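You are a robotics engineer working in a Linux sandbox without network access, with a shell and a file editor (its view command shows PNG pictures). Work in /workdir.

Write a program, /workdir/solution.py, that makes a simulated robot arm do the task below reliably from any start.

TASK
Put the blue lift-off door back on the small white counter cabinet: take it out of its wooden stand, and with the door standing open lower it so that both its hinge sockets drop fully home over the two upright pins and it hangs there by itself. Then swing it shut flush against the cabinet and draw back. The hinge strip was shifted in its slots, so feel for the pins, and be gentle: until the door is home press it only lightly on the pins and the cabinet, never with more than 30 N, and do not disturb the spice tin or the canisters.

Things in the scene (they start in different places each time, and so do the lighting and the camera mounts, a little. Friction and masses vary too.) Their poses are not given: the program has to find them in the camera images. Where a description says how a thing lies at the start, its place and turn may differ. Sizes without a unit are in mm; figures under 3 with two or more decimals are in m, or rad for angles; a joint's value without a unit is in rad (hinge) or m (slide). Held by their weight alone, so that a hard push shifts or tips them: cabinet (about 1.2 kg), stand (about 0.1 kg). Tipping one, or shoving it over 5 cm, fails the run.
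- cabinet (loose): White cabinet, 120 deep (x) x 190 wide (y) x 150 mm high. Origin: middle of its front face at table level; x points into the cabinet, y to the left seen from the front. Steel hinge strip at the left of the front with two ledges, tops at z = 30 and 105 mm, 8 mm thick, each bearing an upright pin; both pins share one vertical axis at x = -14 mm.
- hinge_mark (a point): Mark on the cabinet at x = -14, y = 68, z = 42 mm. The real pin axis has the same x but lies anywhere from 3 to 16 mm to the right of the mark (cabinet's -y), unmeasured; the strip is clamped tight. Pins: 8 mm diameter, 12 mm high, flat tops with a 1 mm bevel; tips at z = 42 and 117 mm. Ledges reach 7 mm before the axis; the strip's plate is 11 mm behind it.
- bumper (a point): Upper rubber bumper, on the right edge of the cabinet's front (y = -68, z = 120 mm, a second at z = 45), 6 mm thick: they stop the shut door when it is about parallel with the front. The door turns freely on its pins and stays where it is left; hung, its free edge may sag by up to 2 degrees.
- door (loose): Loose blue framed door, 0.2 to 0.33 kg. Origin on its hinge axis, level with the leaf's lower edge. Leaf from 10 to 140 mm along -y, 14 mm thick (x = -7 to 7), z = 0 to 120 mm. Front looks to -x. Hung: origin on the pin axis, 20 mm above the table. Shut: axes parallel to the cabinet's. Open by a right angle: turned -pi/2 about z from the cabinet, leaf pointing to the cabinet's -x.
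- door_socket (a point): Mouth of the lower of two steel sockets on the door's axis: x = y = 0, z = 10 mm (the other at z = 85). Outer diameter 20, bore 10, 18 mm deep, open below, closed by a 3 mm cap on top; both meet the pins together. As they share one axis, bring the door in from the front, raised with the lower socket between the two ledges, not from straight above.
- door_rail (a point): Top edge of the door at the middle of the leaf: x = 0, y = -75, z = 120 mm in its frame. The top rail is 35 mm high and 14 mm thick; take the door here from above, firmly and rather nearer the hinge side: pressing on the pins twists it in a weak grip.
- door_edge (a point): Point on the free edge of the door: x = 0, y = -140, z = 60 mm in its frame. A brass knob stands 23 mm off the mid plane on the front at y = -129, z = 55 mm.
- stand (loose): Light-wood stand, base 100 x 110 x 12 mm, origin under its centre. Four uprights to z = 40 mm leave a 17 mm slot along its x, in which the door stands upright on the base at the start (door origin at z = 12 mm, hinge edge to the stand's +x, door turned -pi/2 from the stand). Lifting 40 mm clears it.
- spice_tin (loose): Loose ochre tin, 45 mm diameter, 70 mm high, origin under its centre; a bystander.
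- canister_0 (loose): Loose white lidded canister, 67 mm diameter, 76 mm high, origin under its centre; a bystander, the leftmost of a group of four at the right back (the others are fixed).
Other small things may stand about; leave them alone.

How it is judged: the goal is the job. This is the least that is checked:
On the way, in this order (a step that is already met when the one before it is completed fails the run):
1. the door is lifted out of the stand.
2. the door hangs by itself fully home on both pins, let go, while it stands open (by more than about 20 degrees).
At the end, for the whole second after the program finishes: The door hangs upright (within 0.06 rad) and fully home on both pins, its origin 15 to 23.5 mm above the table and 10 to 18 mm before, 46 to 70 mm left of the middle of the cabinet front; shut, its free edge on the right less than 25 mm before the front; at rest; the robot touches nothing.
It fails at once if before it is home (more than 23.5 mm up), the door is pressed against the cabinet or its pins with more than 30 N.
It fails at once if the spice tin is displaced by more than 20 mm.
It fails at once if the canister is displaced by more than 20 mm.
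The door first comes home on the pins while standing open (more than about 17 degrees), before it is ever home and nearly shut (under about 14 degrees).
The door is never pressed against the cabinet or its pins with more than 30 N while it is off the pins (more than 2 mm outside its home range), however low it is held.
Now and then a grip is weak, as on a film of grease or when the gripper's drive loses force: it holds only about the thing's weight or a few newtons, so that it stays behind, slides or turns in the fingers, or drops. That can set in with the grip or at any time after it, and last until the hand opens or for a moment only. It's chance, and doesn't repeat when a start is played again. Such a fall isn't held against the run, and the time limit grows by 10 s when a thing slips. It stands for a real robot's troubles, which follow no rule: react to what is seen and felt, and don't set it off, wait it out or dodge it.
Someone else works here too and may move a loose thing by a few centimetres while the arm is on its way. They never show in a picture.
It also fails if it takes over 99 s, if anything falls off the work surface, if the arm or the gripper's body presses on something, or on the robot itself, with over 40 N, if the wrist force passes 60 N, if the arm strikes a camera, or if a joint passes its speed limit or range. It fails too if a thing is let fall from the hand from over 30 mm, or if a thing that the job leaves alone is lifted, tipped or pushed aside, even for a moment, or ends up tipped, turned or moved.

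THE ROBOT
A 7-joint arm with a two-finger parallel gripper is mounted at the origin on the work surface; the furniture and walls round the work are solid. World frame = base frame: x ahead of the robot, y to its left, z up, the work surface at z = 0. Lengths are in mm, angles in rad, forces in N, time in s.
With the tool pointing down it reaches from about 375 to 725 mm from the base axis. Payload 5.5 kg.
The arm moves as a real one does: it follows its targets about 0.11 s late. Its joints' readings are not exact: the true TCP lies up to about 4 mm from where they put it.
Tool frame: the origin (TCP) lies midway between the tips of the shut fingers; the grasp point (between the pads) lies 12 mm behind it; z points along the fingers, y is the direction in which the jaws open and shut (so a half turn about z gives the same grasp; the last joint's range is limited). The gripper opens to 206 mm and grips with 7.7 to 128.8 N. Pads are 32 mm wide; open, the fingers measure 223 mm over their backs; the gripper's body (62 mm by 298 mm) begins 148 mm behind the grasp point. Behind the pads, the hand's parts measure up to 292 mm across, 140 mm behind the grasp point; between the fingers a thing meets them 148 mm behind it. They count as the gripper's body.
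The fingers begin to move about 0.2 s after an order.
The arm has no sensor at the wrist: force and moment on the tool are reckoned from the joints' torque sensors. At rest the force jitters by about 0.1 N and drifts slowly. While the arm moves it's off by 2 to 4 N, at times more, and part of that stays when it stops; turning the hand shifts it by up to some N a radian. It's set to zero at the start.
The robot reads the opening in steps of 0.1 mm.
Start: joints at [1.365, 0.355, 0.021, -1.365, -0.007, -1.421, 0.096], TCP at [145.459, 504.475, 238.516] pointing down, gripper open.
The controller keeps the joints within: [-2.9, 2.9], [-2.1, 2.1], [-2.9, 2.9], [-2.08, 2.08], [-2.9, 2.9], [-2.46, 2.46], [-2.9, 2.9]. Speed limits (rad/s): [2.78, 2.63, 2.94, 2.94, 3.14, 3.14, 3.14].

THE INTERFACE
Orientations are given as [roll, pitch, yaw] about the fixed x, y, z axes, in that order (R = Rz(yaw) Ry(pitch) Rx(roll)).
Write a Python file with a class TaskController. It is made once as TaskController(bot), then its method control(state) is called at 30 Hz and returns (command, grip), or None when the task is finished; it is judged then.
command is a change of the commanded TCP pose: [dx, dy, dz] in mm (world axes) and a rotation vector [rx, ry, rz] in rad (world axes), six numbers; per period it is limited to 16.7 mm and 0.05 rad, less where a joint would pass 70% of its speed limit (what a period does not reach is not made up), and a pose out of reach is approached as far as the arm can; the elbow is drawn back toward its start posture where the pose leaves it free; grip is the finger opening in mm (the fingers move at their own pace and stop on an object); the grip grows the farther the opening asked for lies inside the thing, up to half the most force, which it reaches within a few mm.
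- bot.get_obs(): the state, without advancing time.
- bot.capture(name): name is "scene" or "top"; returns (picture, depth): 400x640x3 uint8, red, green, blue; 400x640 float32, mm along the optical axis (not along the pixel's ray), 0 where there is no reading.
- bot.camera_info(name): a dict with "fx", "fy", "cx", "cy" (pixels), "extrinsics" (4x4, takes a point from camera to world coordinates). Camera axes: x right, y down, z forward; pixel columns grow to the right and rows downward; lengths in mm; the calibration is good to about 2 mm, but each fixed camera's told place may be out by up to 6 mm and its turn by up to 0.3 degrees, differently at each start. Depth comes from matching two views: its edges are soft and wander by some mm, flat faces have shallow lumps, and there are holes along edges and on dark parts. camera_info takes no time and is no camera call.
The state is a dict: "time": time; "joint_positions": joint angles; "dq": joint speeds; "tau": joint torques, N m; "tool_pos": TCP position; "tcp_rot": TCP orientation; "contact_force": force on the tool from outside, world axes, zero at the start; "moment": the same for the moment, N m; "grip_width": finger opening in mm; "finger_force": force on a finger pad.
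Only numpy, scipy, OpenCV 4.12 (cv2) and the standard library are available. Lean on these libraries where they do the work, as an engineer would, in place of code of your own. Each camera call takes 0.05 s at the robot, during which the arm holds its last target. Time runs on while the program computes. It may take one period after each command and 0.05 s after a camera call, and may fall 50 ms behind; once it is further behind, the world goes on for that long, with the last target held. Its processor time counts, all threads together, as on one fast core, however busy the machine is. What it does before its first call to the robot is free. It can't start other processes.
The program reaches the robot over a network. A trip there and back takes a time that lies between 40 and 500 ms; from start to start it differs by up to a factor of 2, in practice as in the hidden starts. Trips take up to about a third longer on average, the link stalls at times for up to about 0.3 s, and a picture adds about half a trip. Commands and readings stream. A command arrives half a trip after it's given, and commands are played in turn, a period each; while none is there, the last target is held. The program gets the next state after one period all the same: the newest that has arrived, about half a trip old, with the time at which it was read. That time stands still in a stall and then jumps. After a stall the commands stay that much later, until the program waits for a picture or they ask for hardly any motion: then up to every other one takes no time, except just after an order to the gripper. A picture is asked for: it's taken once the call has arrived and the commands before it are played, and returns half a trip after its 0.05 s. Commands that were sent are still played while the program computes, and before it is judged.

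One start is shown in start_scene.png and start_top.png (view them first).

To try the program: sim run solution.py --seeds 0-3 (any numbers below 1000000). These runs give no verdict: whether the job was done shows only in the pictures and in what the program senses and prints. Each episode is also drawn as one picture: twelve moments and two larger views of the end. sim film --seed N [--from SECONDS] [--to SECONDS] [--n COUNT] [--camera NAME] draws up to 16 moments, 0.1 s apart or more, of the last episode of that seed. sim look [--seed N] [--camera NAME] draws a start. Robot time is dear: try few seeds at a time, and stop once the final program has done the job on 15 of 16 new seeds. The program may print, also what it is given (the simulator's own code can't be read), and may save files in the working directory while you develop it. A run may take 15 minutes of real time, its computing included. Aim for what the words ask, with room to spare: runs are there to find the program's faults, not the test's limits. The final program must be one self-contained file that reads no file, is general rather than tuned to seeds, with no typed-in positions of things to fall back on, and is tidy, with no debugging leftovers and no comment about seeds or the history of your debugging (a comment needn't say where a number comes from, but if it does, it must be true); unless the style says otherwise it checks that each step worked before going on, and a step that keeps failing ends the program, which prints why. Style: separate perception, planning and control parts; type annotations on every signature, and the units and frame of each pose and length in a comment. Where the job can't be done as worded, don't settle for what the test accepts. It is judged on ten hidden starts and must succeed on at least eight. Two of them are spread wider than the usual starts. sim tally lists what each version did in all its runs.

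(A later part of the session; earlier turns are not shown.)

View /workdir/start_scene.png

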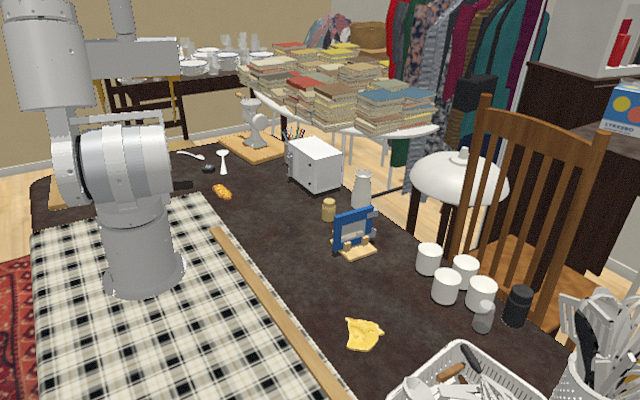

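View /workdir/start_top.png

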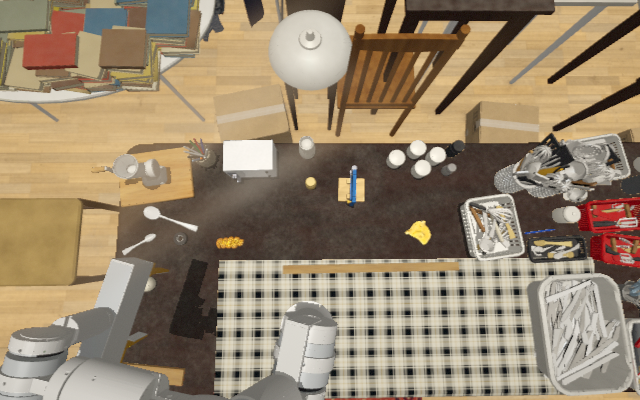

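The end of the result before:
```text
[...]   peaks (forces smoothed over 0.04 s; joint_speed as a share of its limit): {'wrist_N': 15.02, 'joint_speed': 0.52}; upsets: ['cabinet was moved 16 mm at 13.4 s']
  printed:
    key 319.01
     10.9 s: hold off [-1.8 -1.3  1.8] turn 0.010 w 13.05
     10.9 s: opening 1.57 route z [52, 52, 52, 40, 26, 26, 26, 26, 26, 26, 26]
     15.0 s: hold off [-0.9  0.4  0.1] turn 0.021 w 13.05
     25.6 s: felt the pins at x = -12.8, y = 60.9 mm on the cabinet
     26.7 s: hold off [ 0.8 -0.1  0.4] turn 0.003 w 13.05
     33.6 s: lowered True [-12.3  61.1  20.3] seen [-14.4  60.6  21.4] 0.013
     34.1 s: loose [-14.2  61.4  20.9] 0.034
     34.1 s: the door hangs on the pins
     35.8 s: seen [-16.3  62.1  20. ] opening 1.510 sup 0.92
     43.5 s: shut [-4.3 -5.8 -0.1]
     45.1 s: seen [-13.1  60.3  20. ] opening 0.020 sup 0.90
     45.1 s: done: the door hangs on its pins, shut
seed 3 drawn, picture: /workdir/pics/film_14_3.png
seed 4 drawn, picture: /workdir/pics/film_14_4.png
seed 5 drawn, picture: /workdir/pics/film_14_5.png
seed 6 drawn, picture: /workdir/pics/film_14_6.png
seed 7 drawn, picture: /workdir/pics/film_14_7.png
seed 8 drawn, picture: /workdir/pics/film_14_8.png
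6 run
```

View /workdir/pics/film_14_5.png

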